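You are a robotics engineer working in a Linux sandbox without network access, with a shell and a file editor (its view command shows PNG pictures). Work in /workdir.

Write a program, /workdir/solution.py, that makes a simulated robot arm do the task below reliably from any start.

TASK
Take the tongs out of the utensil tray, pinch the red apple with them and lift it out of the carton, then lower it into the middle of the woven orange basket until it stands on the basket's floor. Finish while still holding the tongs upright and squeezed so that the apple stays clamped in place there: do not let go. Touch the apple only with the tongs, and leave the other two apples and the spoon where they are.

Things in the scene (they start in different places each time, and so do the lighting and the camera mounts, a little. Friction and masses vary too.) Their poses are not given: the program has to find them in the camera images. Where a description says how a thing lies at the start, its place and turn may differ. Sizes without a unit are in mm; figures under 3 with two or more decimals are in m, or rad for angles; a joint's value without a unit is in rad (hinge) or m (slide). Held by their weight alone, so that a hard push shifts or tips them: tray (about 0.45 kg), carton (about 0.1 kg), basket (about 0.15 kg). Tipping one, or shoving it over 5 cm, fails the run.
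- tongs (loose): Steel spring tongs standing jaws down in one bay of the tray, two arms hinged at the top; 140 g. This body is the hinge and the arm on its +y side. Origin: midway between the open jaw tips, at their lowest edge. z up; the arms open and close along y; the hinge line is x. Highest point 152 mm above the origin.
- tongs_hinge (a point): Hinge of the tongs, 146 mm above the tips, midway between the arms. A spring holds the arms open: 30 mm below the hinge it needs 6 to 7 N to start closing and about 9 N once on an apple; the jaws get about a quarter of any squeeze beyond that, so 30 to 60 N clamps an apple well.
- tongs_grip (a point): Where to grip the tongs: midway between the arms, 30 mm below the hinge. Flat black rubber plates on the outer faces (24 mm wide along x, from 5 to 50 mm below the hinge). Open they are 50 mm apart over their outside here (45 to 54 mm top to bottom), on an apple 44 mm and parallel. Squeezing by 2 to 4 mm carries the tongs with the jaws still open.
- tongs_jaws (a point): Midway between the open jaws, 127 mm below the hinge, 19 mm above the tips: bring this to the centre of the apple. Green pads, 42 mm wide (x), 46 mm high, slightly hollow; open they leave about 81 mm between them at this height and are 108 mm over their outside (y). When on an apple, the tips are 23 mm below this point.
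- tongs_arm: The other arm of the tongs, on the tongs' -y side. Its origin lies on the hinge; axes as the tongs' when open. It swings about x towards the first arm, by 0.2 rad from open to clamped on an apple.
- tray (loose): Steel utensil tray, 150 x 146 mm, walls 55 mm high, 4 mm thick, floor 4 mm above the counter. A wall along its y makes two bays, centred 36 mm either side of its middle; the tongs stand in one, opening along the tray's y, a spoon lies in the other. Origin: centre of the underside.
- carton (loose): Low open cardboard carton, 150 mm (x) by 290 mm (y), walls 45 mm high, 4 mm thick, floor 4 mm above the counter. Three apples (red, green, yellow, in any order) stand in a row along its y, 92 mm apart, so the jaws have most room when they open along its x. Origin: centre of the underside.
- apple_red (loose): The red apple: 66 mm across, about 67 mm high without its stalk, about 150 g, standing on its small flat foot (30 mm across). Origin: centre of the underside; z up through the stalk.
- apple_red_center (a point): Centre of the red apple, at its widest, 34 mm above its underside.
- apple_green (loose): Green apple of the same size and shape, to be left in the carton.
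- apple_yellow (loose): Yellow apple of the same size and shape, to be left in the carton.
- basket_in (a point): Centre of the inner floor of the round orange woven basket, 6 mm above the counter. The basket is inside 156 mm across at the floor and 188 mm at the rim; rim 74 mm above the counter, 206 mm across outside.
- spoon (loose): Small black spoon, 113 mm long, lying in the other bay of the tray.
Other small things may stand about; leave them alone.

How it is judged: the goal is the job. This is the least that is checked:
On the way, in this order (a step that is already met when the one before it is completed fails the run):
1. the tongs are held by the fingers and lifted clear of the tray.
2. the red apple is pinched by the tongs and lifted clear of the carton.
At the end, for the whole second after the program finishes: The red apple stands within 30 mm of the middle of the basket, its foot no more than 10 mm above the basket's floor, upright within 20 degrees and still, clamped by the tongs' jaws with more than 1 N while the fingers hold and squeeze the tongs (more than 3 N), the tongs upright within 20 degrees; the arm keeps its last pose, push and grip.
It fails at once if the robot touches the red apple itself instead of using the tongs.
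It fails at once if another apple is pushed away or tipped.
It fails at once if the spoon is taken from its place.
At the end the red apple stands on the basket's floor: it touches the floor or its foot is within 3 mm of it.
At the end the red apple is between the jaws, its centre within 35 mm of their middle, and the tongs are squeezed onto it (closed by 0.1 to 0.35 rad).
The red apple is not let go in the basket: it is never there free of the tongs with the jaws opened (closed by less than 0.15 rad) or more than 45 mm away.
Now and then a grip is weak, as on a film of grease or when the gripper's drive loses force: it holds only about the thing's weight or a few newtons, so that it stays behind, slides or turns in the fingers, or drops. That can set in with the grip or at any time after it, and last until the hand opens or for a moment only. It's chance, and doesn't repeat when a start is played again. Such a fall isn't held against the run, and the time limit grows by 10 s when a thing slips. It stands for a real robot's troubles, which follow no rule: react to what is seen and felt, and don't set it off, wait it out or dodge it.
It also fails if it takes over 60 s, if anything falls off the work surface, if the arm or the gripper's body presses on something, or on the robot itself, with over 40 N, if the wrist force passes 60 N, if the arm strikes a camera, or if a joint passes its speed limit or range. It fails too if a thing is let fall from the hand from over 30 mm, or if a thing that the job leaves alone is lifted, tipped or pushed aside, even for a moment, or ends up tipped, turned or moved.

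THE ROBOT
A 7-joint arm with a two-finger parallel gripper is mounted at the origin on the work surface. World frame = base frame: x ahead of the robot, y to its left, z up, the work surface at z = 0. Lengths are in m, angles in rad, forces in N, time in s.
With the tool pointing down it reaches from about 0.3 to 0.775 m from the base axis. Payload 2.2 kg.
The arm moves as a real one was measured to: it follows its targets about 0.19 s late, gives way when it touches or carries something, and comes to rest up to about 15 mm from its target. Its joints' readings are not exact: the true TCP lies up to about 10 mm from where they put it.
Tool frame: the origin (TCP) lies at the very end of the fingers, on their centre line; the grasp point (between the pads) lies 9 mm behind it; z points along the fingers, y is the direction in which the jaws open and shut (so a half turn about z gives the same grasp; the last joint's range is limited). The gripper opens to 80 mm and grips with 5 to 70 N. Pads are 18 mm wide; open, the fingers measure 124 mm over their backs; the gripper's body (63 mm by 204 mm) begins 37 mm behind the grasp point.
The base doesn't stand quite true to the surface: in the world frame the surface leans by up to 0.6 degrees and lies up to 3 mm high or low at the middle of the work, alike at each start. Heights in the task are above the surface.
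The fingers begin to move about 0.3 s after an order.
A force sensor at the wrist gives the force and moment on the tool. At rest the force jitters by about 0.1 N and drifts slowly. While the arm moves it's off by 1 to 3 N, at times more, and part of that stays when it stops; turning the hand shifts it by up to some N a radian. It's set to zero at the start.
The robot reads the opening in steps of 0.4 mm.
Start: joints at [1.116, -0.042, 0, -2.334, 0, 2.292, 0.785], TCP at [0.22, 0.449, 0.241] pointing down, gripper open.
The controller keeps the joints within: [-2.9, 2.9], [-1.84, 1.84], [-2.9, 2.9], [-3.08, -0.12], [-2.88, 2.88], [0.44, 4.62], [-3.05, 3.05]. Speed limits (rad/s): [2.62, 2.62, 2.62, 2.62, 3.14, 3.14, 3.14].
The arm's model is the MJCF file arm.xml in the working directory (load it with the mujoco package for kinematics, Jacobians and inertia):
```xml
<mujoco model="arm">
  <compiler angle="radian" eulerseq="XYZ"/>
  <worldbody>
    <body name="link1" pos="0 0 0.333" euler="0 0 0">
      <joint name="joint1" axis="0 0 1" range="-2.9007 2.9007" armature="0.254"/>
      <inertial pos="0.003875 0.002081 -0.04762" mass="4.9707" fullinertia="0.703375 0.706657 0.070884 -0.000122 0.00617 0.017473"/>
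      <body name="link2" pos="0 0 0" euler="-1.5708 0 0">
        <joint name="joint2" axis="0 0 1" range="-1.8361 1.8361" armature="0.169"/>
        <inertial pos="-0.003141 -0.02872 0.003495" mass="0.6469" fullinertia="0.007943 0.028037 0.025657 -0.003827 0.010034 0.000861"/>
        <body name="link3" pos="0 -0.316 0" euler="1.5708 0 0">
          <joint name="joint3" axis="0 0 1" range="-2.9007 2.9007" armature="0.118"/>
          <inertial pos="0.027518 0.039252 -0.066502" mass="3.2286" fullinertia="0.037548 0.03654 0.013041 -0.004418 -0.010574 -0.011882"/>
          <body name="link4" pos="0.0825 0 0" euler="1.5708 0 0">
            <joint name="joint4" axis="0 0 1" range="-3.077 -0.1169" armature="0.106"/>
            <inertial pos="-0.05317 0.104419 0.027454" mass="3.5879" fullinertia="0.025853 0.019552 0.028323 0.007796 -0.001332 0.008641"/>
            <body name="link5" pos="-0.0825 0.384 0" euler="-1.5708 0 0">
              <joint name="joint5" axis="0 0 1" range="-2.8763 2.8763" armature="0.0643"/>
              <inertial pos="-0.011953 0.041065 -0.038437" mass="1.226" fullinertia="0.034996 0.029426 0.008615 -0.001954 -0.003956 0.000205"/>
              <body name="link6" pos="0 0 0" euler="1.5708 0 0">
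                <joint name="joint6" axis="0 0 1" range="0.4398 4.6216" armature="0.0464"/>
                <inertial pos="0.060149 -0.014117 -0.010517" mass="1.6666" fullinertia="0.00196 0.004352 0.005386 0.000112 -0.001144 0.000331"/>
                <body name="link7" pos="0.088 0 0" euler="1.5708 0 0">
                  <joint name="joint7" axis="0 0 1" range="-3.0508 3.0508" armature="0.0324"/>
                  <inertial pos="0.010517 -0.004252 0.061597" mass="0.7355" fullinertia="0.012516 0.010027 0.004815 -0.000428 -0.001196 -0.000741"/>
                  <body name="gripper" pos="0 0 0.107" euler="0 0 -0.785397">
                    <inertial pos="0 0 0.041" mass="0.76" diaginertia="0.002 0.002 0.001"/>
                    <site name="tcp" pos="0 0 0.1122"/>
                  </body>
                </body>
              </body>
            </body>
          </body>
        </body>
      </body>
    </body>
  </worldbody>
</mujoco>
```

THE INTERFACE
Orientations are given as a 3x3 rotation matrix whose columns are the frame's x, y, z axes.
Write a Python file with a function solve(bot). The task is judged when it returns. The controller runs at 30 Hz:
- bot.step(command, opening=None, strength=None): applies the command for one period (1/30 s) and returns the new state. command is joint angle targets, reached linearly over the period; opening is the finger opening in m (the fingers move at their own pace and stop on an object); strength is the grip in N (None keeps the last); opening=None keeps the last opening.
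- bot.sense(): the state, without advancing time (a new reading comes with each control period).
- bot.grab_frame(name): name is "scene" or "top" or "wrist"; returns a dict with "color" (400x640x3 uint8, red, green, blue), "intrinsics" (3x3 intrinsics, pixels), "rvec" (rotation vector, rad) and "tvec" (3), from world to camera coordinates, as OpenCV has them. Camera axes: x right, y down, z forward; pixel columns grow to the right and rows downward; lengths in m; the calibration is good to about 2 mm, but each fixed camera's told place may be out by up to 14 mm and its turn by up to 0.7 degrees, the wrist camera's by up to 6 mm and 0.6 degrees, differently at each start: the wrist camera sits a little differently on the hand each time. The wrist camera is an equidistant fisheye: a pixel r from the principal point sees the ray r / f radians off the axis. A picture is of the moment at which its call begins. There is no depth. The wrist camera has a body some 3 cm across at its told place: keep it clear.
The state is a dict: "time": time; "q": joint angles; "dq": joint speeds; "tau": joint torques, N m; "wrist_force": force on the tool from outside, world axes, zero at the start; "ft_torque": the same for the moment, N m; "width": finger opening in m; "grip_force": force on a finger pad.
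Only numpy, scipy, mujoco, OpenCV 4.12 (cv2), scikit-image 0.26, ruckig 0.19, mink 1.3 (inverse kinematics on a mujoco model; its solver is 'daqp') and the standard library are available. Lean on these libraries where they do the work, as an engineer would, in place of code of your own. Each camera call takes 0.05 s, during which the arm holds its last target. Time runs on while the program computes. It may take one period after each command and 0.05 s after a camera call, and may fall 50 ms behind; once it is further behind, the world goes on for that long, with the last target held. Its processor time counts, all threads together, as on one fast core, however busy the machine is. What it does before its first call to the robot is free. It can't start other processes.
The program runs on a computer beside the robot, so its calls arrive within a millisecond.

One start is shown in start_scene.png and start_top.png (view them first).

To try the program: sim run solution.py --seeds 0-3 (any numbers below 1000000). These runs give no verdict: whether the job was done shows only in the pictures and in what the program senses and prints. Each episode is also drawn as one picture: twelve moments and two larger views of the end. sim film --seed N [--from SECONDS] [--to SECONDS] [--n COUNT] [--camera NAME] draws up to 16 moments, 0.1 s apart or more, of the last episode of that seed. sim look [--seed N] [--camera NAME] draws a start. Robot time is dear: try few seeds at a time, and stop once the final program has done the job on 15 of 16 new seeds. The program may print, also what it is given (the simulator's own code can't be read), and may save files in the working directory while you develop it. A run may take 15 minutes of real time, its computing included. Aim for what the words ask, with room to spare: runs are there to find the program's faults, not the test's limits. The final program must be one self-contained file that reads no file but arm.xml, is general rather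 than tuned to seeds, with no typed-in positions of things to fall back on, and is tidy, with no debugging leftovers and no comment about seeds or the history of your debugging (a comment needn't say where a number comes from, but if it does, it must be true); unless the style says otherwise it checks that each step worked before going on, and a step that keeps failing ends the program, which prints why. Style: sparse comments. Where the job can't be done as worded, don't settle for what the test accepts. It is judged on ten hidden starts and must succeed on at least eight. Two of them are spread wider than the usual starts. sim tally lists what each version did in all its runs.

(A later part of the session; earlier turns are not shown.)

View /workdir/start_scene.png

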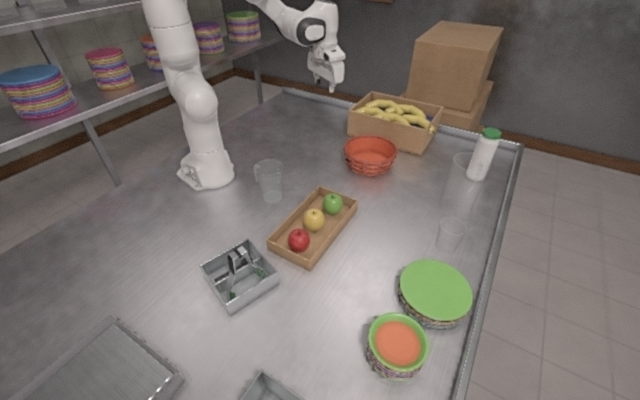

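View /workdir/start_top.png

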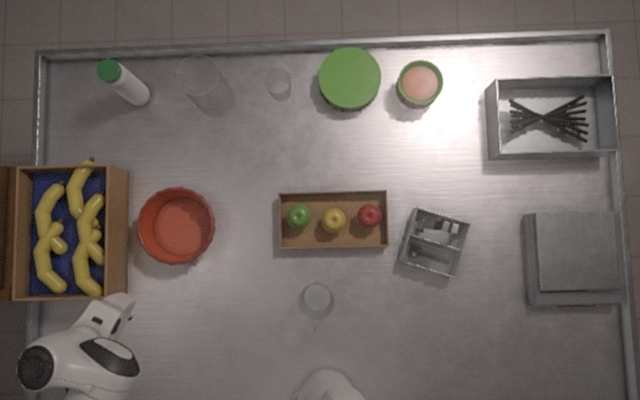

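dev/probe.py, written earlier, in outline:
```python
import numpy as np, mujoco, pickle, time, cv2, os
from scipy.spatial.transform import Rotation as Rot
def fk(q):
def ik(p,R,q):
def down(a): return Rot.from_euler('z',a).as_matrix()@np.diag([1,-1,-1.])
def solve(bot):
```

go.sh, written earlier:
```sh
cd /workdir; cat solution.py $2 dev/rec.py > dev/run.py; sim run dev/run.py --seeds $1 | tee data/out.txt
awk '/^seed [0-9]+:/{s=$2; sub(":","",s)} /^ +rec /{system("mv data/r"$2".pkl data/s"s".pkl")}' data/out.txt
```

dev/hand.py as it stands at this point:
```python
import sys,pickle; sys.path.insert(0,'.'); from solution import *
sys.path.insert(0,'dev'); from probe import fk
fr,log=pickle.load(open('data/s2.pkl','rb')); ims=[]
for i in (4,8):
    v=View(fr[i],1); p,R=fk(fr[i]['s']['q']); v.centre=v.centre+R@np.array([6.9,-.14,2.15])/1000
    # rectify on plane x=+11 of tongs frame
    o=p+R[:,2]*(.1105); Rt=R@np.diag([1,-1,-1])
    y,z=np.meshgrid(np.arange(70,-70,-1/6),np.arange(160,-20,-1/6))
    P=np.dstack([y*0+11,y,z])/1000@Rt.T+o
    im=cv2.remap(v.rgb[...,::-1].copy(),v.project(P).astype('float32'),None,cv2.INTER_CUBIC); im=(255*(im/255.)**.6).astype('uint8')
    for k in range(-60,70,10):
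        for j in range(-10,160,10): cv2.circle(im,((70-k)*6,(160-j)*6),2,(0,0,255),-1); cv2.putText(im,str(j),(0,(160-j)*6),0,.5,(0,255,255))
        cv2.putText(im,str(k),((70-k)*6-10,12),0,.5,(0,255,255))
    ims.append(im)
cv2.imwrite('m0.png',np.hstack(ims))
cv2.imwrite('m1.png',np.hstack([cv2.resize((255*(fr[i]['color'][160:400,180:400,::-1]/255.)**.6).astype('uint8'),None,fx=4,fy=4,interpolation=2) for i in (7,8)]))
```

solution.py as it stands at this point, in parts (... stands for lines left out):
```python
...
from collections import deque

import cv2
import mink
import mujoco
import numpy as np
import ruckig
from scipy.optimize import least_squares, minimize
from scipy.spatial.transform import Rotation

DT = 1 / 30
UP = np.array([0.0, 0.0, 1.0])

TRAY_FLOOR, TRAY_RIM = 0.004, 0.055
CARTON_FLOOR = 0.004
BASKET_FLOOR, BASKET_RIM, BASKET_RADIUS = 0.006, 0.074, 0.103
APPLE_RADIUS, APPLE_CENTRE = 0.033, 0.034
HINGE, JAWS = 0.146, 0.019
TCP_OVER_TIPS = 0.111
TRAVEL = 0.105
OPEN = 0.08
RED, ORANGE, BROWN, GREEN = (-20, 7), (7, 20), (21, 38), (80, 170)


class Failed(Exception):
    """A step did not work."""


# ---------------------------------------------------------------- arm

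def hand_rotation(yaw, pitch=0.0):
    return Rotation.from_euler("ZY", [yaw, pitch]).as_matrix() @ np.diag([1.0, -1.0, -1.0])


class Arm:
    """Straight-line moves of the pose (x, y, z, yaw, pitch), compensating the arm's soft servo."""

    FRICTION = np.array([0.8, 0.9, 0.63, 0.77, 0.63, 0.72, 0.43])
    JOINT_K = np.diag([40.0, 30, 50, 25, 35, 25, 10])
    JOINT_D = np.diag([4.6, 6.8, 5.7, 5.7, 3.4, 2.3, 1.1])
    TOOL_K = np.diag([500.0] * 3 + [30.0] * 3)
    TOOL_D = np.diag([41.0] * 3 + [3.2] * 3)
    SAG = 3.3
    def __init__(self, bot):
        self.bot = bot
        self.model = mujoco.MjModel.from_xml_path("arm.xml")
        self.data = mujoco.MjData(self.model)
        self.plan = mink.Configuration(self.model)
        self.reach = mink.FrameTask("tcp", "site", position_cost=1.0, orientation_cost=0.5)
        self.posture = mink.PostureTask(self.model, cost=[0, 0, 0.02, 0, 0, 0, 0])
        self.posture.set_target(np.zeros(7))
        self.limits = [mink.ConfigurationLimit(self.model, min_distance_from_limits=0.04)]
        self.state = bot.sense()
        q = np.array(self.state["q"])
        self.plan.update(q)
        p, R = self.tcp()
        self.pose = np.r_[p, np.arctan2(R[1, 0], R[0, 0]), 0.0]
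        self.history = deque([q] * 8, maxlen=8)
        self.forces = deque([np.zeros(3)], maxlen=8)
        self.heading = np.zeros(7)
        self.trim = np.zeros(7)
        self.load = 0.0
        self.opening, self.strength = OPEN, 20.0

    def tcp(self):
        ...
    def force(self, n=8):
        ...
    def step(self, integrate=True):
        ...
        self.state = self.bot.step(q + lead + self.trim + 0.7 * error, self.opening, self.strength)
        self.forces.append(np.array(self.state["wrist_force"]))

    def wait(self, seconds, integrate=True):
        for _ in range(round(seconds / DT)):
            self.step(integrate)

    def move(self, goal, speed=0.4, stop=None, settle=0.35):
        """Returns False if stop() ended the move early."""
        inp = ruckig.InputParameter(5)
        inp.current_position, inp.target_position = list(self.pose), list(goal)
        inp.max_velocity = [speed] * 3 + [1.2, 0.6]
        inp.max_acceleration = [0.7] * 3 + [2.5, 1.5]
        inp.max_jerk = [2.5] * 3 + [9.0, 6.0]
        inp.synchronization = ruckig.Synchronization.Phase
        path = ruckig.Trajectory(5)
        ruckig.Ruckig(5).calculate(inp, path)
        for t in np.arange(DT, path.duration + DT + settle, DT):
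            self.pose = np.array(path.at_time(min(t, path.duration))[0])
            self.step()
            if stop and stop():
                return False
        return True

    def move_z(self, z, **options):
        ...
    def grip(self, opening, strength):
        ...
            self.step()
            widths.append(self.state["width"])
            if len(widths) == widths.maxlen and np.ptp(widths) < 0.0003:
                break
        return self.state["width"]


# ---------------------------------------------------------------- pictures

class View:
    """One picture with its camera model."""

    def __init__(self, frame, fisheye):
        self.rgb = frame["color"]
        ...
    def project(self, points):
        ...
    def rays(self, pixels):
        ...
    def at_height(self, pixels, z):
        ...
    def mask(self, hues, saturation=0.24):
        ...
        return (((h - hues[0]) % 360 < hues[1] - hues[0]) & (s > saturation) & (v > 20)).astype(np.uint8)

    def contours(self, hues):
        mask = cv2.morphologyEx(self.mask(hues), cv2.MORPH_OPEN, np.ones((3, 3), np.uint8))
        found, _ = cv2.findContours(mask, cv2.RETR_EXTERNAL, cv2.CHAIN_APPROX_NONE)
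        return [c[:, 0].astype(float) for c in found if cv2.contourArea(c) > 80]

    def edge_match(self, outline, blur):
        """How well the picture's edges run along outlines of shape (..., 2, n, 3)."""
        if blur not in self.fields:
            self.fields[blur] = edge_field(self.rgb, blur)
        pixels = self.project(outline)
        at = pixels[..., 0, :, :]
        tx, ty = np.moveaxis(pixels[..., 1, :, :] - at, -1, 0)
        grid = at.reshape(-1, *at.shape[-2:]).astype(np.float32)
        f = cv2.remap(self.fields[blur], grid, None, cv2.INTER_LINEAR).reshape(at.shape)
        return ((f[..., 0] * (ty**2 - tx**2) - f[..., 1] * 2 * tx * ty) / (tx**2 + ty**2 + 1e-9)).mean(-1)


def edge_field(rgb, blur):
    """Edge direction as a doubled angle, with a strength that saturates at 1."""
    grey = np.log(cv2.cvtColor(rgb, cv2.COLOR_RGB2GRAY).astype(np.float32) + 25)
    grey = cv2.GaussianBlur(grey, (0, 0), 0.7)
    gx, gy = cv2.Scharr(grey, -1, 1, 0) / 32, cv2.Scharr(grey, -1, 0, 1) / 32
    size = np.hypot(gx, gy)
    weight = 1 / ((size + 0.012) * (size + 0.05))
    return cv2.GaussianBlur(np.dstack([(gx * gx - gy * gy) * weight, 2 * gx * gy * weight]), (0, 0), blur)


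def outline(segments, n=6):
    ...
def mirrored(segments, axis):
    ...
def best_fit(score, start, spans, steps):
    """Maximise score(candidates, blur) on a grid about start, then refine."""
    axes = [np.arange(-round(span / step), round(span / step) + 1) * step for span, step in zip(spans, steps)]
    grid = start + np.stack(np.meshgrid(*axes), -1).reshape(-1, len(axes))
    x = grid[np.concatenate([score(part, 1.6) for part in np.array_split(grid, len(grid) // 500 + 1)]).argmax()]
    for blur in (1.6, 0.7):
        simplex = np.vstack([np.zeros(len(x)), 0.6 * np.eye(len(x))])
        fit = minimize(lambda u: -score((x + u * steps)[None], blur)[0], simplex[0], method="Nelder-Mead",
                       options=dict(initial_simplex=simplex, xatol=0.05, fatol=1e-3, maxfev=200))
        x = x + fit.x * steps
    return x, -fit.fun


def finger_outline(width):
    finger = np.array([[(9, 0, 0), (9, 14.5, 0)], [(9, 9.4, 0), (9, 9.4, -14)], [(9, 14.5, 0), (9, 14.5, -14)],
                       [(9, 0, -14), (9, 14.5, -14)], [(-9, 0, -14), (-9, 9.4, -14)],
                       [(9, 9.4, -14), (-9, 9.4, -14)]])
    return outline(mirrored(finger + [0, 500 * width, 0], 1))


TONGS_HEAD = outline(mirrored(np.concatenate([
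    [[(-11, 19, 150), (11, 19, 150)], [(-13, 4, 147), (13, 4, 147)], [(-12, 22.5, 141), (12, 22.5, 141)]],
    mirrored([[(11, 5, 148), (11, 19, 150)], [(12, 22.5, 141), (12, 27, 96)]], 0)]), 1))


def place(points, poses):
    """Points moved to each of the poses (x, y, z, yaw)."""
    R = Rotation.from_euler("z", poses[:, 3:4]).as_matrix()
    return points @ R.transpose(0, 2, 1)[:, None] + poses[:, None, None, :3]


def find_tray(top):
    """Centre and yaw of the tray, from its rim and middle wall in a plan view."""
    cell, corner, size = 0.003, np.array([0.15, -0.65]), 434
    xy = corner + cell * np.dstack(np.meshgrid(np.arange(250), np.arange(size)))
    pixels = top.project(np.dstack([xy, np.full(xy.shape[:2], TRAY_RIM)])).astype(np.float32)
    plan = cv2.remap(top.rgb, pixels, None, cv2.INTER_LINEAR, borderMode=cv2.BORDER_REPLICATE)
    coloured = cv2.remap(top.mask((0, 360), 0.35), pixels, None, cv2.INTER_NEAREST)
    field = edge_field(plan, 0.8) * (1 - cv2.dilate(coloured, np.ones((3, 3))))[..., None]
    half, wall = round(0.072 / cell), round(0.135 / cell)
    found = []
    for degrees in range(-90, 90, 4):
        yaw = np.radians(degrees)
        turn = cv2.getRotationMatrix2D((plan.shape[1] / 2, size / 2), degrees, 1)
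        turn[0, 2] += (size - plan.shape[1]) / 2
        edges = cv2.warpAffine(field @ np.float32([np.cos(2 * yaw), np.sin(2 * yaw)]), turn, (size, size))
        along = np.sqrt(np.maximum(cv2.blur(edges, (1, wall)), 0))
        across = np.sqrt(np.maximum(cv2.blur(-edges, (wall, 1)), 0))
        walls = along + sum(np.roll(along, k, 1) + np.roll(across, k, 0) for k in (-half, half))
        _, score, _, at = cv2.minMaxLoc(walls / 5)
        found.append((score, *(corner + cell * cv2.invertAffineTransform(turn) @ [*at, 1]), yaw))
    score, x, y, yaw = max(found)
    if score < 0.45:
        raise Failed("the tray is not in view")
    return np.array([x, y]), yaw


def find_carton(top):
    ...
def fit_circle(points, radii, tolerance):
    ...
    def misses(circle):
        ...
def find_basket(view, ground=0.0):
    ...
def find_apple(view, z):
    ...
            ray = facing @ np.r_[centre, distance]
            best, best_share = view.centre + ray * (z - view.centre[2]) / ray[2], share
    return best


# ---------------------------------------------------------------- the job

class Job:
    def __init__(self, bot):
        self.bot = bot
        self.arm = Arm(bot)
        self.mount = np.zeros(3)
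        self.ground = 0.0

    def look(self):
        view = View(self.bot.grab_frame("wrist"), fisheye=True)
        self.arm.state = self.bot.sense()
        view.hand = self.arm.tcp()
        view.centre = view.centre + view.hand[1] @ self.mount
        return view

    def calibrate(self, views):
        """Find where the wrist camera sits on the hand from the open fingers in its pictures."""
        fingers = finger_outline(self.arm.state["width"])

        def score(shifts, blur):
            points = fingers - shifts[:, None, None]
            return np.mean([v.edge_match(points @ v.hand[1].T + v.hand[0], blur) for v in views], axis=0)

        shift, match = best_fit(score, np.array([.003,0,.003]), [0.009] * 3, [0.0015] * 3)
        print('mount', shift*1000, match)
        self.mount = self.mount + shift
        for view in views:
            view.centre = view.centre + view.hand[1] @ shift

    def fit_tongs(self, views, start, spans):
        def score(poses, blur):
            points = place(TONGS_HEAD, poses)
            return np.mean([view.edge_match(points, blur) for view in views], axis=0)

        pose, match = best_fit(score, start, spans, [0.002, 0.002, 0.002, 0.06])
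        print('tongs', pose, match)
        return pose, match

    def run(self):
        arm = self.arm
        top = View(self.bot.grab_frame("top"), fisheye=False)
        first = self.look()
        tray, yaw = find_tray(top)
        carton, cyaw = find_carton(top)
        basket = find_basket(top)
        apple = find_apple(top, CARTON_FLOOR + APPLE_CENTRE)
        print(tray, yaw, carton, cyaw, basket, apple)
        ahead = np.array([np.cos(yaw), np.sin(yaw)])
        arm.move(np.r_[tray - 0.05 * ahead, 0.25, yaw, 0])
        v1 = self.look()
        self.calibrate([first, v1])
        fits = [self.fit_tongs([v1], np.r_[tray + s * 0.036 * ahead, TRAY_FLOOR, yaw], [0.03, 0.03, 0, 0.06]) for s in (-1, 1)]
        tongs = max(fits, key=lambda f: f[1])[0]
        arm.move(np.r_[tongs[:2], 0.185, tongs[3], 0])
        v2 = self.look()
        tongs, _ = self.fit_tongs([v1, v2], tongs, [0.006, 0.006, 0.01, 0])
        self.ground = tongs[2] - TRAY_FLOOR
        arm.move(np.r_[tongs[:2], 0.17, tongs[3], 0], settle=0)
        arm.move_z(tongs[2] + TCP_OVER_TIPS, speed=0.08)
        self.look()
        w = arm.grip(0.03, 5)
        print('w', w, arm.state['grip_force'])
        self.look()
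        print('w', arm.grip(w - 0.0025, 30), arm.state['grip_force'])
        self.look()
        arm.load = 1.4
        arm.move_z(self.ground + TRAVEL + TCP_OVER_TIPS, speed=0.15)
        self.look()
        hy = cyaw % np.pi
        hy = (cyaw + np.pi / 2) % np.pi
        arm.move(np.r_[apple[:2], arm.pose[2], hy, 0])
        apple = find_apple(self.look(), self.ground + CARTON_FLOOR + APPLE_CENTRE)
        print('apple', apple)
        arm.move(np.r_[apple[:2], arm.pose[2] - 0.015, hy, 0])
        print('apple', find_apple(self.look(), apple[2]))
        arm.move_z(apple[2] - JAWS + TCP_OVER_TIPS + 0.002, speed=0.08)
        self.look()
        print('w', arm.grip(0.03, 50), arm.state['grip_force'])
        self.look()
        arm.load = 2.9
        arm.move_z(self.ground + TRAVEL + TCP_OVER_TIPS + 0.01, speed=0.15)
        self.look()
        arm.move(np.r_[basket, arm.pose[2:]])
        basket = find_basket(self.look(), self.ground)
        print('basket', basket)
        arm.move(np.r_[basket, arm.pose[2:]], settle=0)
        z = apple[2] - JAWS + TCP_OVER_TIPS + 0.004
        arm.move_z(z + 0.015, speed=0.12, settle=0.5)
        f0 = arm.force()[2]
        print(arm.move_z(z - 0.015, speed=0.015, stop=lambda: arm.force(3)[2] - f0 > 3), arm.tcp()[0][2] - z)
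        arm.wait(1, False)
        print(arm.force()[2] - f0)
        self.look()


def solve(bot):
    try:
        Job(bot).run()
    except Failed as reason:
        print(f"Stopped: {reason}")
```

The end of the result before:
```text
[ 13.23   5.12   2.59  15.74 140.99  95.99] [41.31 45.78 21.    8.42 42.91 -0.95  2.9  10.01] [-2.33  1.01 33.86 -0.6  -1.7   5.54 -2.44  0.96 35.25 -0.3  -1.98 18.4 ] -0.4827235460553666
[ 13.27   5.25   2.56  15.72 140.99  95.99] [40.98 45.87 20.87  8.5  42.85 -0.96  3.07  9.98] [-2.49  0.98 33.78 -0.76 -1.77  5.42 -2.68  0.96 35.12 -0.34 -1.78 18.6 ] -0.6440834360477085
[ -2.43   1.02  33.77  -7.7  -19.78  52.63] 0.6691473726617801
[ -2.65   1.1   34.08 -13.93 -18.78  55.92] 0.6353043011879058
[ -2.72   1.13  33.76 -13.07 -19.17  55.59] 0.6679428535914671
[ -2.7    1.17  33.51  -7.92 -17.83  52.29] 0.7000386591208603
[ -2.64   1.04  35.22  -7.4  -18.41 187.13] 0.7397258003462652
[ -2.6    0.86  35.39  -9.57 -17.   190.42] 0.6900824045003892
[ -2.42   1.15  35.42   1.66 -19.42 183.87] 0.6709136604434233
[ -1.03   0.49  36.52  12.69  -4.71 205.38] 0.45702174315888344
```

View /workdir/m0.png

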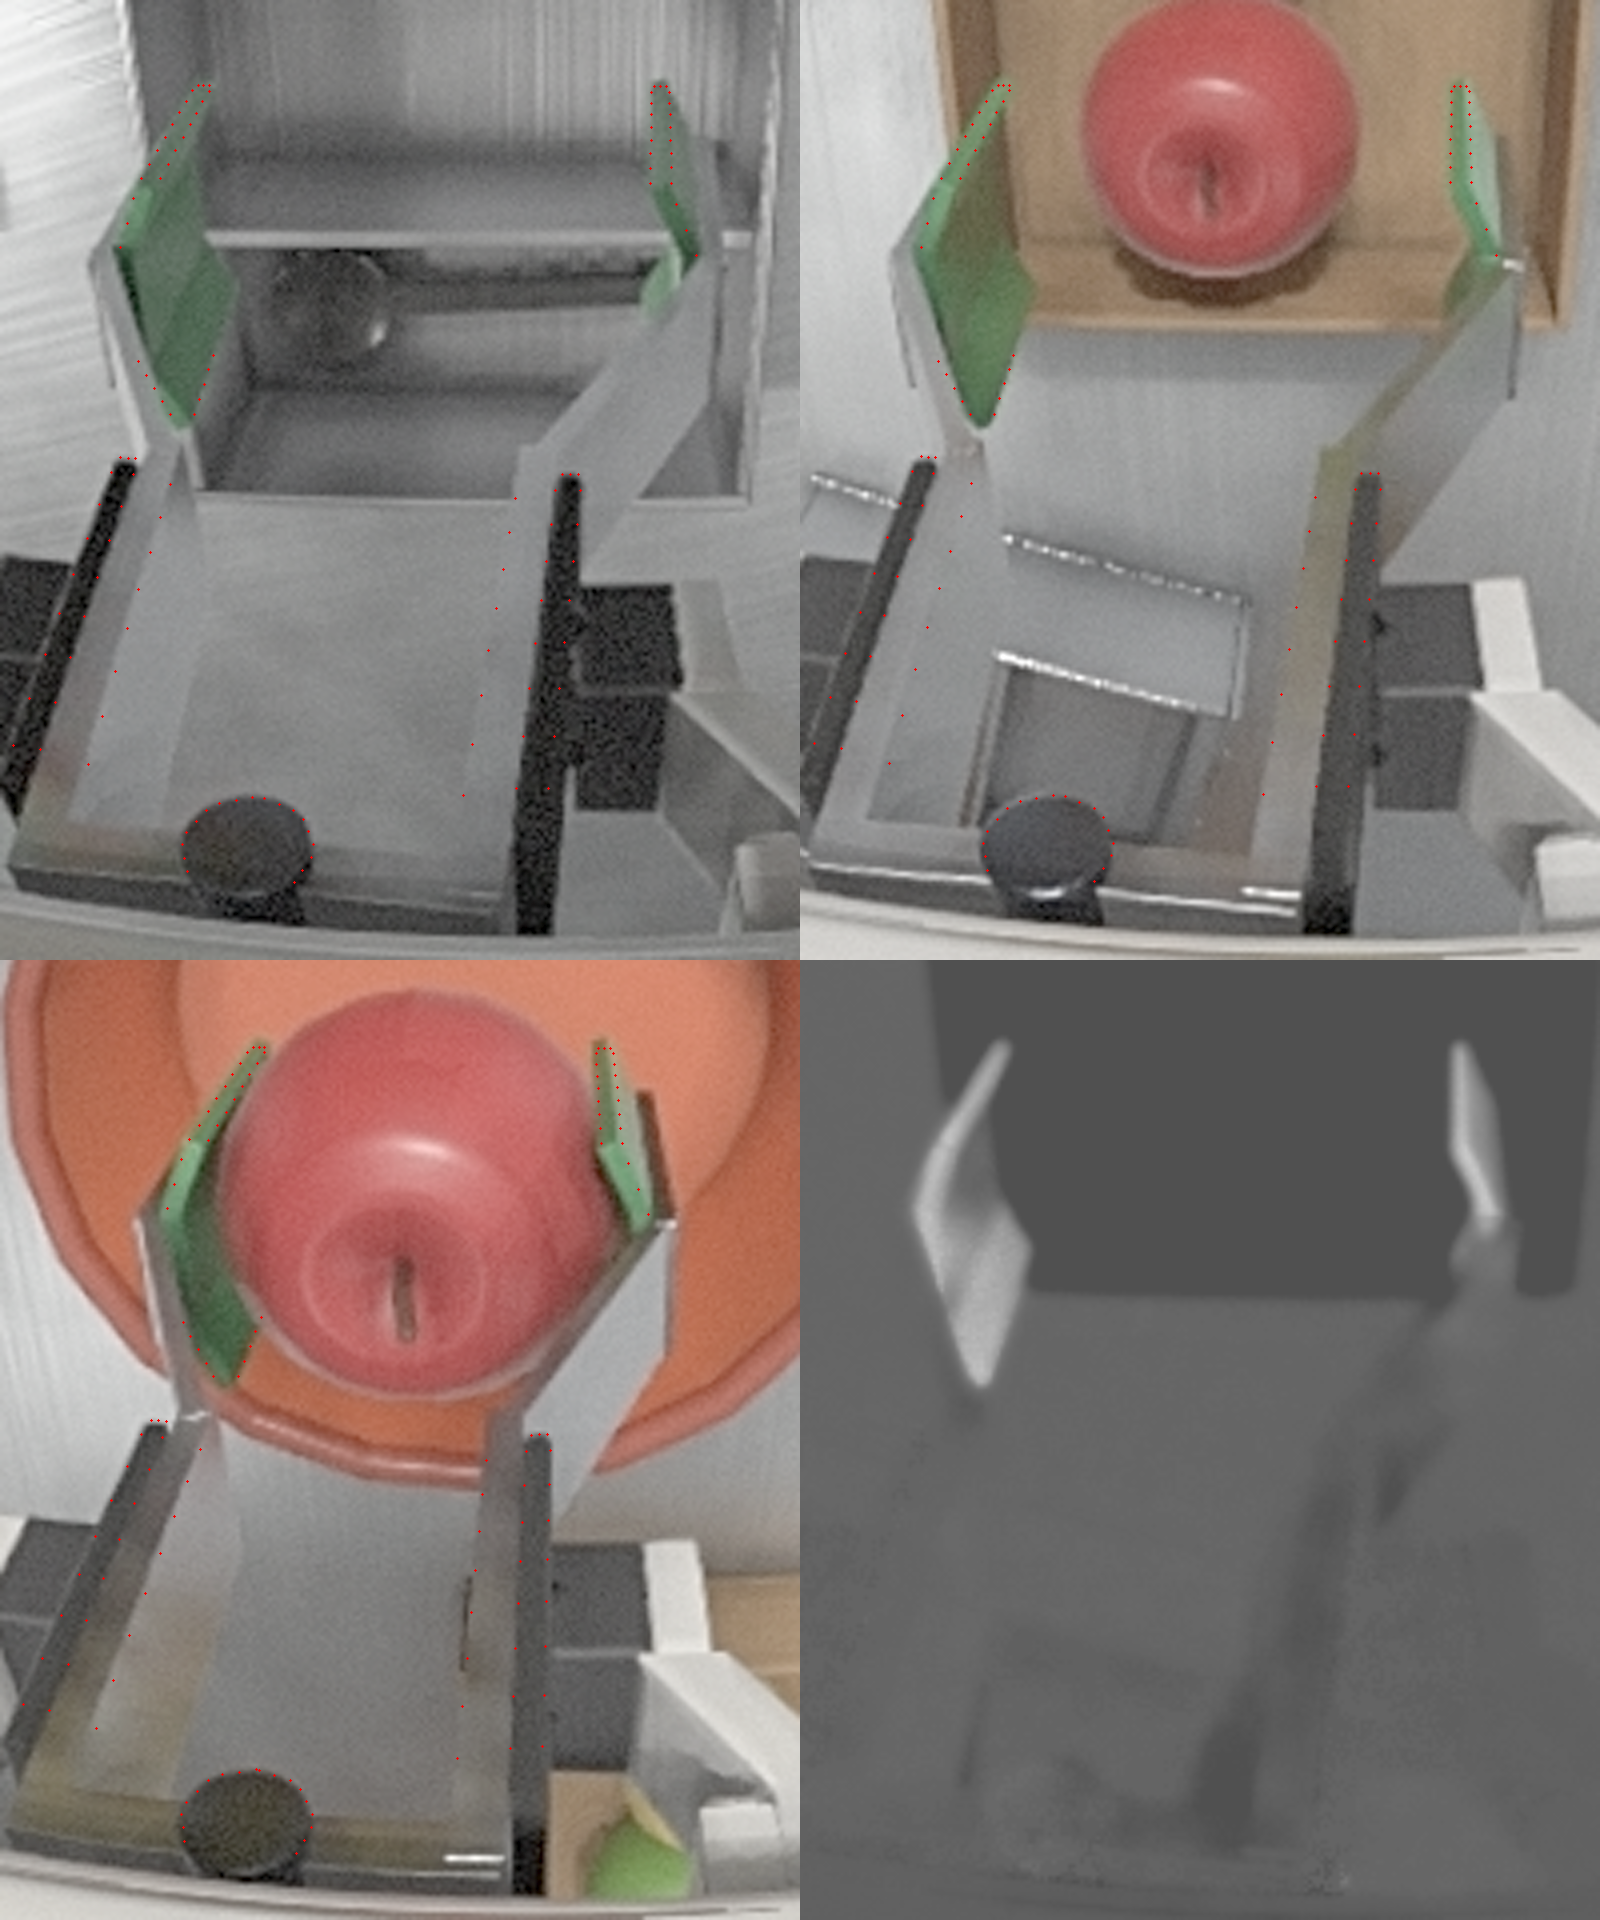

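```bash
cd /workdir; python - <<'E'
s=open('solution.py').read()
def rep(a,b):
    global s
    assert a in s,a
    s=s.replace(a,b)
def between(a,b,new):
    global s
    i=s.index(a); j=s.index(b,i) if b else len(s); s=s[:i]+new+s[j:]
rep('import least_squares, minimize','import differential_evolution, least_squares')
between('TRAY_FLOOR, TRAY_RIM','# ---------------------------------------------------------------- arm','''FLOOR = 0.004  # of the tray and of the carton
TRAY_RIM, TRAY_BAY = 0.055, 0.036
BASKET_FLOOR, BASKET_RIM = 0.006, 0.074
APPLE_CENTRE = 0.034
HINGE, JAWS = 0.146, 0.019  # above the tongs' tips
HINGE_OVER_TCP = 0.035  # leaves 5 mm between the tongs and the gripper's body
TRAVEL = 0.105  # height of the tips on the way
TONGS_WEIGHT, APPLE_WEIGHT = 1.4, 1.5

OPEN, JAWS_OPEN, SHUT = 0.08, 0.0487, 0.03
LIGHT, FIRM, CLAMP = 14.0, 30.0, 50.0
ATTEMPTS = 5

RED, ORANGE, BROWN = (-20, 7), (7, 20), (21, 38)  # hues in degrees


class Failed(Exception):
    """The job cannot go on."""


class Retry(Exception):
    """A step did not work but can be tried again."""


''')
rep('''class Arm:
''','''def usable_yaw(yaw, xy):
    """The nearest yaw that keeps the last joint well inside its range at xy."""
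    neutral = np.arctan2(xy[1], xy[0]) + np.pi / 4
    return np.clip(yaw, neutral - 2.7, neutral + 2.7)


class Arm:
''')
rep("self.opening, self.strength = OPEN, 20.0","self.velocity = self.acceleration = [0.0] * 5\n        self.opening, self.strength = OPEN, LIGHT")
between('    def move(self, goal','# ---------------------------------------------------------------- pictures','''    def follow(self, goal, speed, stop=None):
        """Go to goal, or brake if it is None. Returns False as soon as stop() holds."""
        inp = ruckig.InputParameter(5)
        inp.current_position = list(self.pose)
        inp.current_velocity, inp.current_acceleration = self.velocity, self.acceleration
        if goal is None:
            inp.control_interface = ruckig.ControlInterface.Velocity
        else:
            inp.target_position = list(goal)
        inp.max_velocity = [speed] * 3 + [1.2, 0.6]
        inp.max_acceleration = [0.7] * 3 + [2.5, 1.5]
        inp.max_jerk = [2.5] * 3 + [9.0, 6.0]
        inp.synchronization = ruckig.Synchronization.Phase
        path = ruckig.Trajectory(5)
        ruckig.Ruckig(5).calculate(inp, path)
        for t in np.arange(DT, path.duration + DT, DT):
            pose, self.velocity, self.acceleration = path.at_time(min(t, path.duration))
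            self.pose = np.array(pose)
            self.step()
            if stop and stop():
                return False
        self.velocity = self.acceleration = [0.0] * 5
        return True

    def move(self, goal, speed=0.4, stop=None, settle=0.3):
        arrived = self.follow(goal, speed, stop)
        if not arrived:
            self.follow(None, speed)
        self.wait(settle, integrate=arrived)
        return arrived

    def move_z(self, z, speed=0.15, **options):
        return self.move(np.r_[self.pose[:2], z, self.pose[3:]], speed, **options)

    def lower(self, z, speed, limit, **options):
        """Go down to z. Returns False if something pushes back with more than limit first."""
        before = self.force()[2]
        return self.move_z(z, speed, stop=lambda: self.force(3)[2] - before > limit, **options)

    def nearest_yaw(self, yaw, xy):
        """Of the yaws half a turn apart, the usable one nearest to the present one."""
        options = [a for a in yaw + np.pi * np.arange(-2, 3) if a == usable_yaw(a, xy)]
        return min(options, key=lambda a: abs(a - self.pose[3]))

    def fingers(self, opening, speed=0.1):
        self.strength = LIGHT
        start = self.state["width"]
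        for self.opening in np.linspace(start, opening, 2 + int(abs(opening - start) / speed / DT))[1:]:
            self.step()
        self.wait(0.45)

    def squeeze(self, strength):
        self.fingers(SHUT, speed=0.03)
        for self.strength in np.linspace(LIGHT, strength, 6):
            self.step()
        self.wait(0.1)

    def empty(self):
        return self.state["grip_force"] < 0.5 and self.state["width"] < self.opening + 0.001


''')
rep('''    def edge_match(self, outline, blur):
        """How well the picture's edges run along outlines of shape (..., 2, n, 3)."""
        if blur not in self.fields:
            self.fields[blur] = edge_field(self.rgb, blur)
        pixels = self.project(outline)
''','''    def channel(self, name):
        if name == "grey":
            return log_grey(self.rgb)
        red, green, _ = cv2.split(self.rgb.astype(np.float32))
        return np.log(np.clip(125 + 500 * (green - red) / (green + red + 20), 105, 225))

    def edge_match(self, lines, blur, channel="grey"):
        """How well the picture's edges run along outlines of shape (..., 2, n, 3)."""
        if (channel, blur) not in self.fields:
            self.fields[channel, blur] = edge_field(self.channel(channel), blur)
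        pixels = self.project(lines)
''')
rep('self.fields[blur], grid','self.fields[channel, blur], grid')
rep('''def edge_field(rgb, blur):''','''def log_grey(rgb):
    return np.log(cv2.cvtColor(rgb, cv2.COLOR_RGB2GRAY).astype(np.float32) + 25)


def edge_field(image, blur):''')
rep('''    grey = np.log(cv2.cvtColor(rgb, cv2.COLOR_RGB2GRAY).astype(np.float32) + 25)
    grey = cv2.GaussianBlur(grey, (0, 0), 0.7)
    gx, gy = cv2.Scharr(grey, -1, 1, 0) / 32, cv2.Scharr(grey, -1, 0, 1) / 32''','''    image = cv2.GaussianBlur(image, (0, 0), 0.7)
    gx, gy = cv2.Scharr(image, -1, 1, 0) / 32, cv2.Scharr(image, -1, 0, 1) / 32''')
rep('edge_field(plan, 0.8)','edge_field(log_grey(plan), 0.8)')
between('    for blur in (1.6, 0.7):','def finger_outline','''    for blur, reach in ((1.6, 2.0), (0.7, 0.8)):
        bounds = np.c_[x - reach * np.array(steps), x + reach * np.array(steps)]
        fit = differential_evolution(lambda c: -score(c.T, blur), bounds, x0=x, popsize=7, maxiter=18, rng=0,
                                     polish=False, vectorized=True, updating="deferred")
        x = fit.x
    return x, -fit.fun


''')
between('def place(points','def find_tray','''PIN = [(13.3, 5.2 * np.sin(a), 146 + 5.2 * np.cos(a)) for a in np.linspace(0.8, np.pi, 4)]
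ARM_EDGES = np.hstack([
    outline([[(12, 22.5, 141), (12, 27, 96)], [(12, 20, 141), (12, 24.5, 96)], [(11, 15.7, 141), (11, 20.2, 96)]]),
    outline([[(12, 24.5, 96), (12, 27, 96)], *zip(PIN, PIN[1:])], 3)])
PAD_FRONT = np.hstack([
    outline([[(21, 43, -1), (21, 38.6, 43)], [(21, 46, -1), (21, 41.6, 43)]]),
    outline([[(21, 43, -1), (21, 46, -1)], [(21, 41.6, 43), (8.5, 46.5, 43)]], 3)])
PAD_BACK = outline([[(-21, 41, 20), (-21, 38.6, 43)], [(-21, 41.6, 43), (-8.5, 46.5, 43)]], 4)


def standing(points, poses):
    """Points of the tongs at each of the poses (x, y, z, yaw)."""
    R = Rotation.from_euler("z", poses[:, 3:4]).as_matrix()
    return points @ R.transpose(0, 2, 1)[:, None] + poses[:, None, None, :3]


def in_hand(points, holds, sides=(1, -1)):
    """Points of the tongs' arms for each hold (hinge x, y, z, pitch, roll, closure), in the upright hand frame."""
    arms = []
    for side in sides:
        R = Rotation.from_euler("YX", np.c_[holds[:, 3], holds[:, 4] - side * holds[:, 5] / 2]).as_matrix()
        arms.append((points - HINGE * UP) * [1, side, 1] @ R.transpose(0, 2, 1)[:, None] + holds[:, None, None, :3])
    return np.concatenate(arms, axis=2)


def find_tongs(views, start, spans):
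    def score(poses, blur):
        points = standing(TONGS_HEAD, poses)
        return np.mean([view.edge_match(points, blur) for view in views], axis=0)

    return best_fit(score, start, spans, [0.002, 0.002, 0.002, 0.06])


def find_hold(view, width, wide):
    """How the tongs sit in the fingers, and how well that matches the picture."""
    origin, R = view.hand[0], view.hand[1] * [1, -1, -1]

    def score(holds, blur):
        pads = np.concatenate([in_hand(PAD_FRONT, holds), in_hand(PAD_BACK, holds, (1,))], axis=2)
        return (view.edge_match(in_hand(ARM_EDGES, holds) @ R.T + origin, blur)
                + 0.5 * view.edge_match(pads @ R.T + origin, blur, "green"))

    closure = np.clip((0.0505 - width) / 0.037, 0, 0.5)
    if wide:
        start, spans = [0, 0, HINGE_OVER_TCP - 0.012, 0, 0, closure], [0.012, 0, 0.018, 0.36, 0, 0.04]
    else:
        start, spans = [0, 0, HINGE_OVER_TCP, 0, 0, closure], [0.006, 0, 0.006, 0.09, 0.02, 0]
    return best_fit(score, np.array(start), spans, [0.002, 0.001, 0.002, 0.03, 0.02, 0.04])


''')
between('class Job:',None,'''class Job:
    def __init__(self, bot):
        self.bot = bot
        self.arm = Arm(bot)
        self.mount = None
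        self.ground = None  # height of the counter as the joints' readings have it
        self.hold = None

        top = self.picture("top")
        self.first_view = self.look()
        tray, yaw = find_tray(top)
        self.carton, self.carton_yaw = find_carton(top)
        self.basket = find_basket(top)
        self.apple = find_apple(top, FLOOR + APPLE_CENTRE)
        if self.basket is None or self.apple is None:
            raise Failed("the basket or the red apple is not in view")
        across = TRAY_BAY * np.array([np.cos(yaw), np.sin(yaw)])
        self.tongs_places = [np.r_[tray + side * across, FLOOR, yaw] for side in (-1, 1)]
        self.tongs_spread = [0.034, 0.034, 0, 0.12]

    def picture(self, name):
        return View(self.bot.grab_frame(name), fisheye=name == "wrist")

    def look(self):
        view = self.picture("wrist")
        self.arm.state = self.bot.sense()
        view.hand = self.arm.tcp()
        if self.mount is not None:
            view.centre = view.centre + view.hand[1] @ self.mount
        return view

    def calibrate(self, views):
        """Find where the wrist camera sits on the hand from the open fingers in its pictures."""
        fingers = finger_outline(self.arm.state["width"])

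        def score(shifts, blur):
            points = fingers - shifts[:, None, None]
            return np.mean([v.edge_match(points @ v.hand[1].T + v.hand[0], blur) for v in views], axis=0)

        self.mount, match = best_fit(score, np.array([0.002, 0, 0.002]), [0.009] * 3, [0.0015] * 3)
        print('mount', self.mount*1000, match) #DBG
        if match < 0.2:
            raise Failed("the fingers are not in the wrist camera's view")
        for view in views:
            view.centre = view.centre + view.hand[1] @ self.mount

    def jaws_offset(self, yaw, pitch):
        """From the TCP to the point between the jaws, with the hand so turned."""
        jaws = self.hold[:3] + Rotation.from_euler("YX", self.hold[3:5]).apply((JAWS - HINGE) * UP)
        return hand_rotation(yaw, pitch) * [1, -1, -1] @ jaws

    def jaws_at(self, point, yaw=None):
        """The hand's pose that puts the jaws at point with the tongs upright."""
        yaw = self.arm.pose[3] if yaw is None else yaw
        pitch = -self.hold[3] if abs(self.hold[3]) > 0.06 else 0.0
        return np.r_[point - self.jaws_offset(yaw, pitch), yaw, pitch]

    def jaws(self):
        return self.arm.tcp()[0] + self.jaws_offset(*self.arm.pose[3:])

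    def overhead(self, xy):
        return np.r_[xy[:2], self.ground + TRAVEL + JAWS]

    def check_tongs(self):
        """Measure the tongs in the fingers; returns the picture."""
        view = self.look()
        if not self.arm.empty():
            for wide in (False, True):
                hold, match = find_hold(view, self.arm.state["width"], wide)
                print('hold', round(self.arm.state['time'],1), wide, hold*1000, round(match,2), self.arm.state['width'], round(self.arm.state['grip_force'],1)) #DBG
                if match > (0.3 if wide else 0.42):
                    self.hold = hold
                    return view
        self.let_go(spread=[0.05, 0.05, 0, 0.48])
        raise Retry("the tongs left the fingers")

    def well_held(self):
        x, _, z, pitch = self.hold[:4]
        return abs(x) < 0.009 and z > HINGE_OVER_TCP - 0.008 and abs(pitch) < 0.15 and self.arm.state["grip_force"] > 4

    def clamping(self):
        return 0.04 < self.arm.state["width"] < 0.0465 and self.arm.state["grip_force"] > 0.4 * CLAMP

    def let_go(self, spread):
        arm = self.arm
        self.tongs_places = [np.r_[arm.tcp()[0][:2], self.ground + FLOOR, arm.pose[3]]]
        self.tongs_spread = spread
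        self.hold, arm.load = None, 0.0
        arm.fingers(OPEN)

    def stand_tongs(self, reason):
        """Stand the tongs on the floor below, to grip them afresh."""
        arm = self.arm
        arm.fingers(JAWS_OPEN, speed=0.03)
        arm.lower(self.ground + FLOOR - 0.002 + HINGE - HINGE_OVER_TCP, 0.03, 2.5)
        self.let_go(spread=[0.024, 0.024, 0, 0.24])
        raise Retry(reason)

    def locate_tongs(self):
        arm = self.arm
        middle = np.mean(self.tongs_places, axis=0)
        yaw = arm.nearest_yaw(middle[3], middle)
        if arm.pose[2] < 0.2:
            arm.move_z(0.22, settle=0)
        arm.move(np.r_[middle[:2] - 0.05 * np.array([np.cos(yaw), np.sin(yaw)]), 0.25, yaw, 0])
        above = self.look()
        if self.mount is None:
            self.calibrate([self.first_view, above])
        fits = [find_tongs([above], np.r_[place[:3], yaw], self.tongs_spread) for place in self.tongs_places]
        tongs, match = max(fits, key=lambda fit: fit[1])
        print('tongs', fits) #DBG
        if match < 0.3:
            raise Retry("the tongs are not seen standing")

        arm.move(np.r_[tongs[:2], middle[2] + 0.185, tongs[3], 0])
        tongs, match = find_tongs([above, self.look()], tongs, [0.008, 0.008, 0.012, 0])
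        print('tongs', tongs, match) #DBG
        if match < 0.28:
            raise Retry("the two views of the tongs disagree")
        if self.ground is None:
            self.ground = tongs[2] - FLOOR
        return tongs

    def take_tongs(self):
        arm = self.arm
        tongs = self.locate_tongs()
        z = tongs[2] + HINGE - HINGE_OVER_TCP
        arm.move(np.r_[tongs[:2], z + 0.055, tongs[3], 0])
        if not arm.lower(z, 0.07, 5.0) and arm.tcp()[0][2] > z + 0.008:
            raise Retry("the fingers hit something on the way to the tongs")
        arm.fingers(JAWS_OPEN)
        arm.load = TONGS_WEIGHT
        arm.move_z(z + 0.018, 0.08)
        self.check_tongs()
        if not self.well_held():
            self.stand_tongs("the tongs did not come up with the fingers")
        arm.move_z(self.jaws_at(self.overhead(tongs))[2], stop=arm.empty)
        self.check_tongs()

    def see_apple(self, view):
        z = self.ground + FLOOR + APPLE_CENTRE
        apple = find_apple(view, z)
        if apple is None:
            self.find_apple_again()
            raise Retry("the red apple is not below the tongs")
        self.apple = apple
        print('apple', apple) #DBG

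    def find_apple_again(self):
        z = self.ground + FLOOR + APPLE_CENTRE
        for take in (self.look, lambda: self.picture("top"), lambda: self.picture("scene")):
            apple = find_apple(take(), z)
            if apple is not None:
                self.apple = apple
                return
        raise Failed("the red apple is lost from view")

    def pinch_yaw(self):
        """The jaws open across the carton, or along the basket's wall if the apple lies near that."""
        away = self.apple[:2] - self.basket
        along, across = np.abs(Rotation.from_euler("z", -self.carton_yaw).apply(self.apple - [*self.carton, 0])[:2])
        if np.linalg.norm(away) < 0.18 and (along > 0.075 or across > 0.145):
            return self.arm.nearest_yaw(np.arctan2(away[1], away[0]), self.apple)
        return self.arm.nearest_yaw(self.carton_yaw + np.pi / 2, self.apple)

    def go_over_apple(self):
        arm = self.arm
        yaw = self.pinch_yaw()
        arm.move_z(self.jaws_at(self.overhead(self.apple))[2], settle=0)
        if np.linalg.norm(self.jaws()[:2] - self.apple[:2]) > 0.1:
            # Shut tongs are wider at the hinge and so hang safely; the apple is seen ahead of them.
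            arm.squeeze(FIRM)
            short = self.apple[:2] - 0.035 * np.array([np.cos(yaw), np.sin(yaw)])
            if not arm.move(self.jaws_at(self.overhead(short), yaw), stop=arm.empty):
                self.check_tongs()
            self.see_apple(self.look())
        arm.move(self.jaws_at(self.overhead(self.apple), yaw), stop=arm.empty, settle=0)
        arm.fingers(JAWS_OPEN, speed=0.03)

    def pinch_apple(self):
        arm = self.arm
        self.go_over_apple()
        self.see_apple(self.check_tongs())
        arm.move(self.jaws_at(self.apple + 0.065 * UP), 0.15)
        self.see_apple(self.check_tongs())
        goal = self.jaws_at(self.apple + 0.001 * UP)
        if np.linalg.norm(self.jaws()[:2] - self.apple[:2]) > 0.0015:
            arm.move(np.r_[goal[:2], arm.pose[2], goal[3:]])
        if not arm.lower(goal[2], 0.06, 4.0) and arm.tcp()[0][2] > goal[2] + 0.008:
            raise Retry("the jaws hit something on the way down to the apple")
        self.check_tongs()
        if not self.well_held():
            self.stand_tongs("the tongs slipped on the way to the apple")

        arm.squeeze(CLAMP)
        if arm.state["width"] < 0.04 and not arm.empty():
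            arm.fingers(JAWS_OPEN, speed=0.03)
            raise Retry("the jaws missed the apple")
        if not self.clamping():
            self.stand_tongs("the fingers do not squeeze the tongs")
        arm.load = TONGS_WEIGHT + APPLE_WEIGHT
        arm.move_z(arm.pose[2] + 0.018, 0.08)
        self.check_tongs()
        if not (self.well_held() and self.clamping()):
            arm.lower(goal[2], 0.04, 4.0)
            self.stand_tongs("the tongs slipped when lifting the apple")

    def check_apple(self):
        """Measure the tongs and the apple in them; returns the picture and the apple's centre."""
        view = self.check_tongs()
        jaws = self.jaws()
        apple = find_apple(view, jaws[2])
        print('in jaws', None if apple is None else (apple-jaws)*1000) #DBG
        if self.clamping() and apple is not None and np.linalg.norm(apple - jaws) < 0.02:
            return view, apple
        self.arm.load = TONGS_WEIGHT
        self.arm.fingers(JAWS_OPEN, speed=0.03)
        self.find_apple_again()
        raise Retry("the apple left the jaws")

    def carry(self, goal, speed):
        """Move with the apple, stopping to look whenever the grip changes."""
        while not self.arm.move(goal, speed, stop=lambda: not self.clamping()):
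            self.check_apple()

    def place_apple(self):
        arm = self.arm
        lifted = self.overhead(self.jaws()) + 0.008 * UP
        self.carry(self.jaws_at(lifted), 0.15)
        self.check_apple()
        self.carry(self.jaws_at(np.r_[self.basket, lifted[2]], usable_yaw(arm.pose[3], self.basket)), 0.3)
        view, apple = self.check_apple()
        basket = find_basket(view, self.ground)
        print('basket', basket, self.basket) #DBG
        if basket is None:
            raise Failed("the basket is not below the apple")
        self.basket = basket

        goal = self.jaws_at(np.r_[basket, self.ground + BASKET_FLOOR + APPLE_CENTRE] - (apple - self.jaws()))
        self.carry(goal + [0, 0, 0.016, 0, 0], 0.15)
        if arm.lower(goal[2] - 0.015, 0.015, 3.0, settle=0.5):
            self.stand_tongs("the basket's floor was not felt")
        print('touch', (arm.tcp()[0][2]-goal[2])*1000, arm.force()) #DBG
        view, apple = self.check_apple()
        basket = find_basket(view, self.ground)
        print('end', basket, apple) #DBG
        if np.linalg.norm(apple[:2] - (self.basket if basket is None else basket)) > 0.02:
            raise Retry("the apple stands off the middle of the basket")

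    def run(self):
        for _ in range(ATTEMPTS):
            try:
                if self.hold is None:
                    self.take_tongs()
                if not self.clamping():
                    self.pinch_apple()
                self.place_apple()
                return
            except Retry as reason:
                print(f"At {self.arm.state['time']:.1f} s: {reason}.")
        raise Failed(f"no success in {ATTEMPTS} attempts")


def solve(bot):
    try:
        Job(bot).run()
        print("Done: the apple stands in the basket, clamped by the tongs.")
    except Failed as reason:
        print(f"Stopped: {reason}.")
''')
open('solution.py','w').write(s)
E
cat > dev/off.py <<'E'
import sys,pickle,time; sys.path.insert(0,'.'); from solution import *
sys.path.insert(0,'dev'); from probe import fk
np.set_printoptions(precision=1,suppress=True,linewidth=150)
fr,log=pickle.load(open('data/s2.pkl','rb'))
for i in (2,3,7,8,9,10,11,12,13,14):
    v=View(fr[i],1); v.hand=p,R=fk(fr[i]['s']['q']); v.centre=v.centre+R@np.array([6.9,-.14,2.15])/1000
    for wide in (0,1):
        t=time.process_time(); h,m=find_hold(v,min(.0487,fr[i]['s']['width']),wide); print(i,h*1000,round(m,2),round(time.process_time()-t,2),end=' | ')
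    a=find_apple(v,p[2]-.092); print(a is not None and (a-p)*1000)
E
python dev/off.py
```

```text
2 [  7.1   0.7  37.1 -55.3  72.7 -36.5] 0.04 0.2 | 2 [   0.4    1.1   42.8 -321.5   16.7   -5.4] 0.09 0.88 | False
3 [  4.3  -0.4  26.4 -70.4 -35.9 120.1] 0.13 0.19 | 3 [  1.5   2.1   2.4  12.9 -37.5   2.5] 0.27 0.81 | [ 63.1 171.3 -92. ]
7 [ -2.8   1.1  33.3 -12.1 -18.4  51.8] 0.67 0.16 | 7 [ -2.4   1.   33.6 -12.1 -20.2  53.5] 0.67 0.79 | [ 62.5 150.7 -92. ]
8 [ -2.7   1.2  33.7 -12.1 -20.4  52.2] 0.63 0.17 | 8 [ -3.    1.2  33.5 -14.7 -19.4  52.3] 0.63 0.81 | [  2.2  19.5 -92. ]
9 [ -2.7   1.2  33.6  -9.6 -18.3  54.1] 0.66 0.18 | 9 [ -2.5   1.1  33.9  -9.  -19.3  54.5] 0.66 0.74 | [  6.6  25.9 -92. ]
10 [ -3.    1.3  33.2  -9.1 -18.4  51.3] 0.7 0.18 | 10 [ -3.1   1.4  33.1  -8.  -19.1  49.6] 0.7 0.78 | [ -0.2   1.8 -92. ]
11 [ -3.1   1.3  34.7 -11.7 -20.1 186.9] 0.74 0.18 | 11 [ -3.2   1.3  34.7  -8.6 -20.2 183.4] 0.73 0.81 | [  1.    1.1 -92. ]
12 [ -2.5   0.8  35.5  -7.2 -16.5 192.1] 0.67 0.18 | 12 [ -2.5   0.8  35.5  -7.2 -16.5 192.1] 0.67 0.8 | [  0.9   1.  -92. ]
13 [ -2.3   1.1  35.5   3.3 -18.9 184. ] 0.66 0.18 | 13 [ -2.3   1.1  35.5   3.3 -18.9 184. ] 0.66 0.79 | [  1.6   1.2 -92. ]
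14 [ -2.1   0.8  35.5   0.1 -16.9 190.7] 0.51 0.18 | 14 [ -2.1   0.8  35.5   0.1 -16.9 190.7] 0.51 0.84 | [  1.3   1.  -92. ]
```

```bash
cd /workdir; bash dev/go.sh 12-15
```

```text
seed 12: ran (29.71 s, 1.38 s of it while the program computed)
  peaks (forces smoothed over 0.04 s; joint_speed as a share of its limit): {'wrist_N': 4.64, 'joint_speed': 0.29}
  printed:
    mount [0.0631 0.7098 5.9328] 0.49029241242666277
    tongs [(array([ 0.5574,  0.3357,  0.0026, -0.4062]), np.float64(0.596857826553858)), (array([ 0.595 ,  0.347 ,  0.0091, -0.3939]), np.float64(0.17753503807549528))]
    tongs [ 0.5578  0.3354  0.0064 -0.4094] 0.5412008832003448
    hold 8.4 False [ -4.5381   0.202   33.1541 -21.7159   4.8395  47.2128] 0.73 0.04875 6.0
    hold 9.9 False [ -3.9674   0.012   33.6414 -15.11     6.4332  47.0291] 0.74 0.04875 6.0
    apple [0.5037 0.1545 0.0404]
    hold 15.3 False [ -4.6667   0.1358  33.1734 -22.8381   4.8791  45.841 ] 0.68 0.04875 6.0
    apple [0.5029 0.1547 0.0404]
    hold 16.4 False [ -4.603    0.0958  33.1674 -22.9395   3.9028  46.673 ] 0.66 0.04875 6.0
    apple [0.5026 0.155  0.0404]
    hold 18.2 False [ -4.2909   0.0044  33.3761 -18.829    5.8306  46.8433] 0.67 0.04875 6.0
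    hold 20.7 False [ -4.5554   0.148   34.8712 -16.8281   6.7036 184.9453] 0.72 0.04329 50.0
    hold 22.1 False [ -4.7329   0.0825  34.8854 -22.6068   7.1012 187.2406] 0.69 0.04329 50.0
    in jaws [-0.2071  0.2124  0.    ]
    hold 24.7 False [ -4.1875   0.1167  35.1227 -11.4134   5.3559 183.9654] 0.65 0.04329 50.0
    in jaws [ 0.303  -1.2048 -0.    ]
    basket [ 0.5238 -0.3084] [ 0.521  -0.2781]
    touch -1.0799239403576077 [0.1183 1.6013 2.7747]
    hold 28.3 False [ -4.2615   0.1098  35.2111 -12.4786   3.5844 190.3417] 0.56 0.04329 50.0
    in jaws [0.2482 0.112  0.    ]
    end [ 0.524  -0.3099] [ 0.523  -0.3072  0.0414]
    Done: the apple stands in the basket, clamped by the tongs.
    rec 69376
seed 13: stopped at 11.41 s: the arm or the gripper's body pressed on something with over 40 N (gripper body/arm wrist3 on tongs_c8) (11.41 s, 0.66 s of it while the program computed)
  peaks (forces smoothed over 0.04 s; joint_speed as a share of its limit): {'wrist_N': 4.04, 'joint_speed': 0.25}
  printed:
    mount [ 2.6047 -2.3172  4.928 ] 0.4708958171130069
    tongs [(array([ 0.4768,  0.2962,  0.0019, -0.3253]), np.float64(0.5184244046541456)), (array([ 0.5417,  0.3034,  0.0095, -0.2317]), np.float64(0.16688359818963572))]
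    tongs [ 0.4776  0.2962  0.0045 -0.3356] 0.4539006433993681
    hold 8.3 False [ -4.9841   0.2511  34.2801 -19.7679  -1.1311  49.5515] 0.61 0.04875 5.9
    hold 9.8 False [ -4.8551   0.2302  34.5281 -27.5554  -1.593   55.9409] 0.59 0.04875 5.9
    rec 79779
seed 14: ran (29.19 s, 1.86 s of it while the program computed)
  peaks (forces smoothed over 0.04 s; joint_speed as a share of its limit): {'wrist_N': 4.25, 'joint_speed': 0.4}
  printed:
    mount [ 5.0619 -1.112   3.7403] 0.4449907749850902
    tongs [(array([0.5552, 0.2608, 0.0018, 0.5045]), np.float64(0.5162056398119215)), (array([0.6053, 0.3351, 0.0049, 0.4294]), np.float64(0.1398555996071671))]
    tongs [0.5561 0.2617 0.0052 0.5071] 0.47134317939653547
    hold 8.0 False [ -3.2389   0.7065  33.1252 -16.6628  -7.3479  45.8555] 0.63 0.04875 6.0
    hold 9.5 False [ -3.6454   0.7132  32.8953 -22.7861  -7.4185  46.4725] 0.63 0.04875 6.0
    apple [ 0.5943 -0.1366  0.0392]
    hold 15.0 False [ -3.1752   0.5649  33.159  -17.1089  -5.3788  45.0073] 0.62 0.04875 6.0
    apple [ 0.5938 -0.137   0.0392]
    hold 16.1 False [ -2.5994   0.3185  33.6783 -13.2052  -3.2215  48.5685] 0.61 0.04875 6.0
    apple [ 0.592  -0.1372  0.0392]
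    hold 17.9 False [ -3.308    0.6084  33.379  -14.6123  -2.8565  41.499 ] 0.56 0.04875 6.0
    hold 20.4 False [ -3.3375   0.3898  34.8974 -15.6429  -3.0923 181.8976] 0.56 0.04329 50.0
    hold 21.8 False [ -2.9873   0.4052  35.0386 -12.2736  -2.2779 183.8445] 0.6 0.04329 50.0
    in jaws [-0.6003  0.9438  0.    ]
    hold 23.6 False [ -4.1221   0.6759  34.2438 -22.1778  -8.5212 178.8545] 0.46 0.04329 50.0
    in jaws [1.9181 3.5422 0.    ]
    basket [ 0.5136 -0.3483] [ 0.5157 -0.3261]
    touch -3.1334512230612734 [-0.7496  0.5435  1.9533]
    hold 27.3 False [ -3.4967   0.5091  34.4038 -27.941   -3.5446 193.4247] 0.4 0.04329 50.0
    hold 27.3 True [ -3.4967   0.5091  34.4038 -27.941   -3.5446 193.4247] 0.4 0.04329 50.0
    in jaws [0.666  0.5162 0.    ]
    end [ 0.5143 -0.3472] [ 0.5122 -0.3498  0.0382]
    Done: the apple stands in the basket, clamped by the tongs.
    rec 59249
seed 15: stopped at 12.18 s: the arm or the gripper's body pressed on something with over 40 N (gripper body/arm wrist3 on tongs_c8) (12.18 s, 0.65 s of it while the program computed)
  peaks (forces smoothed over 0.04 s; joint_speed as a share of its limit): {'wrist_N': 3.96, 'joint_speed': 0.46}
  printed:
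    mount [0.8168 5.606  6.1741] 0.44160013985931584
    tongs [(array([ 0.4812, -0.2647, -0.0002,  0.0756]), np.float64(0.14906461443903862)), (array([ 0.5294, -0.2511, -0.0014,  0.071 ]), np.float64(0.4717090637595298))]
    tongs [ 0.5293 -0.2512  0.0005  0.0698] 0.4194934960261744
    hold 9.1 False [ 0.7151  0.6248 36.9675 18.6079  6.1488 76.7492] 0.62 0.04875 5.8
    hold 10.6 False [-0.1543  1.036  35.9217  5.7393 -6.6958 60.027 ] 0.57 0.04875 5.8
    rec 453
seed 12 drawn, picture: /workdir/pics/film_7_12.png
seed 13 drawn, picture: /workdir/pics/film_7_13.png
seed 14 drawn, picture: /workdir/pics/film_7_14.png
seed 15 drawn, picture: /workdir/pics/film_7_15.png
4 run
```

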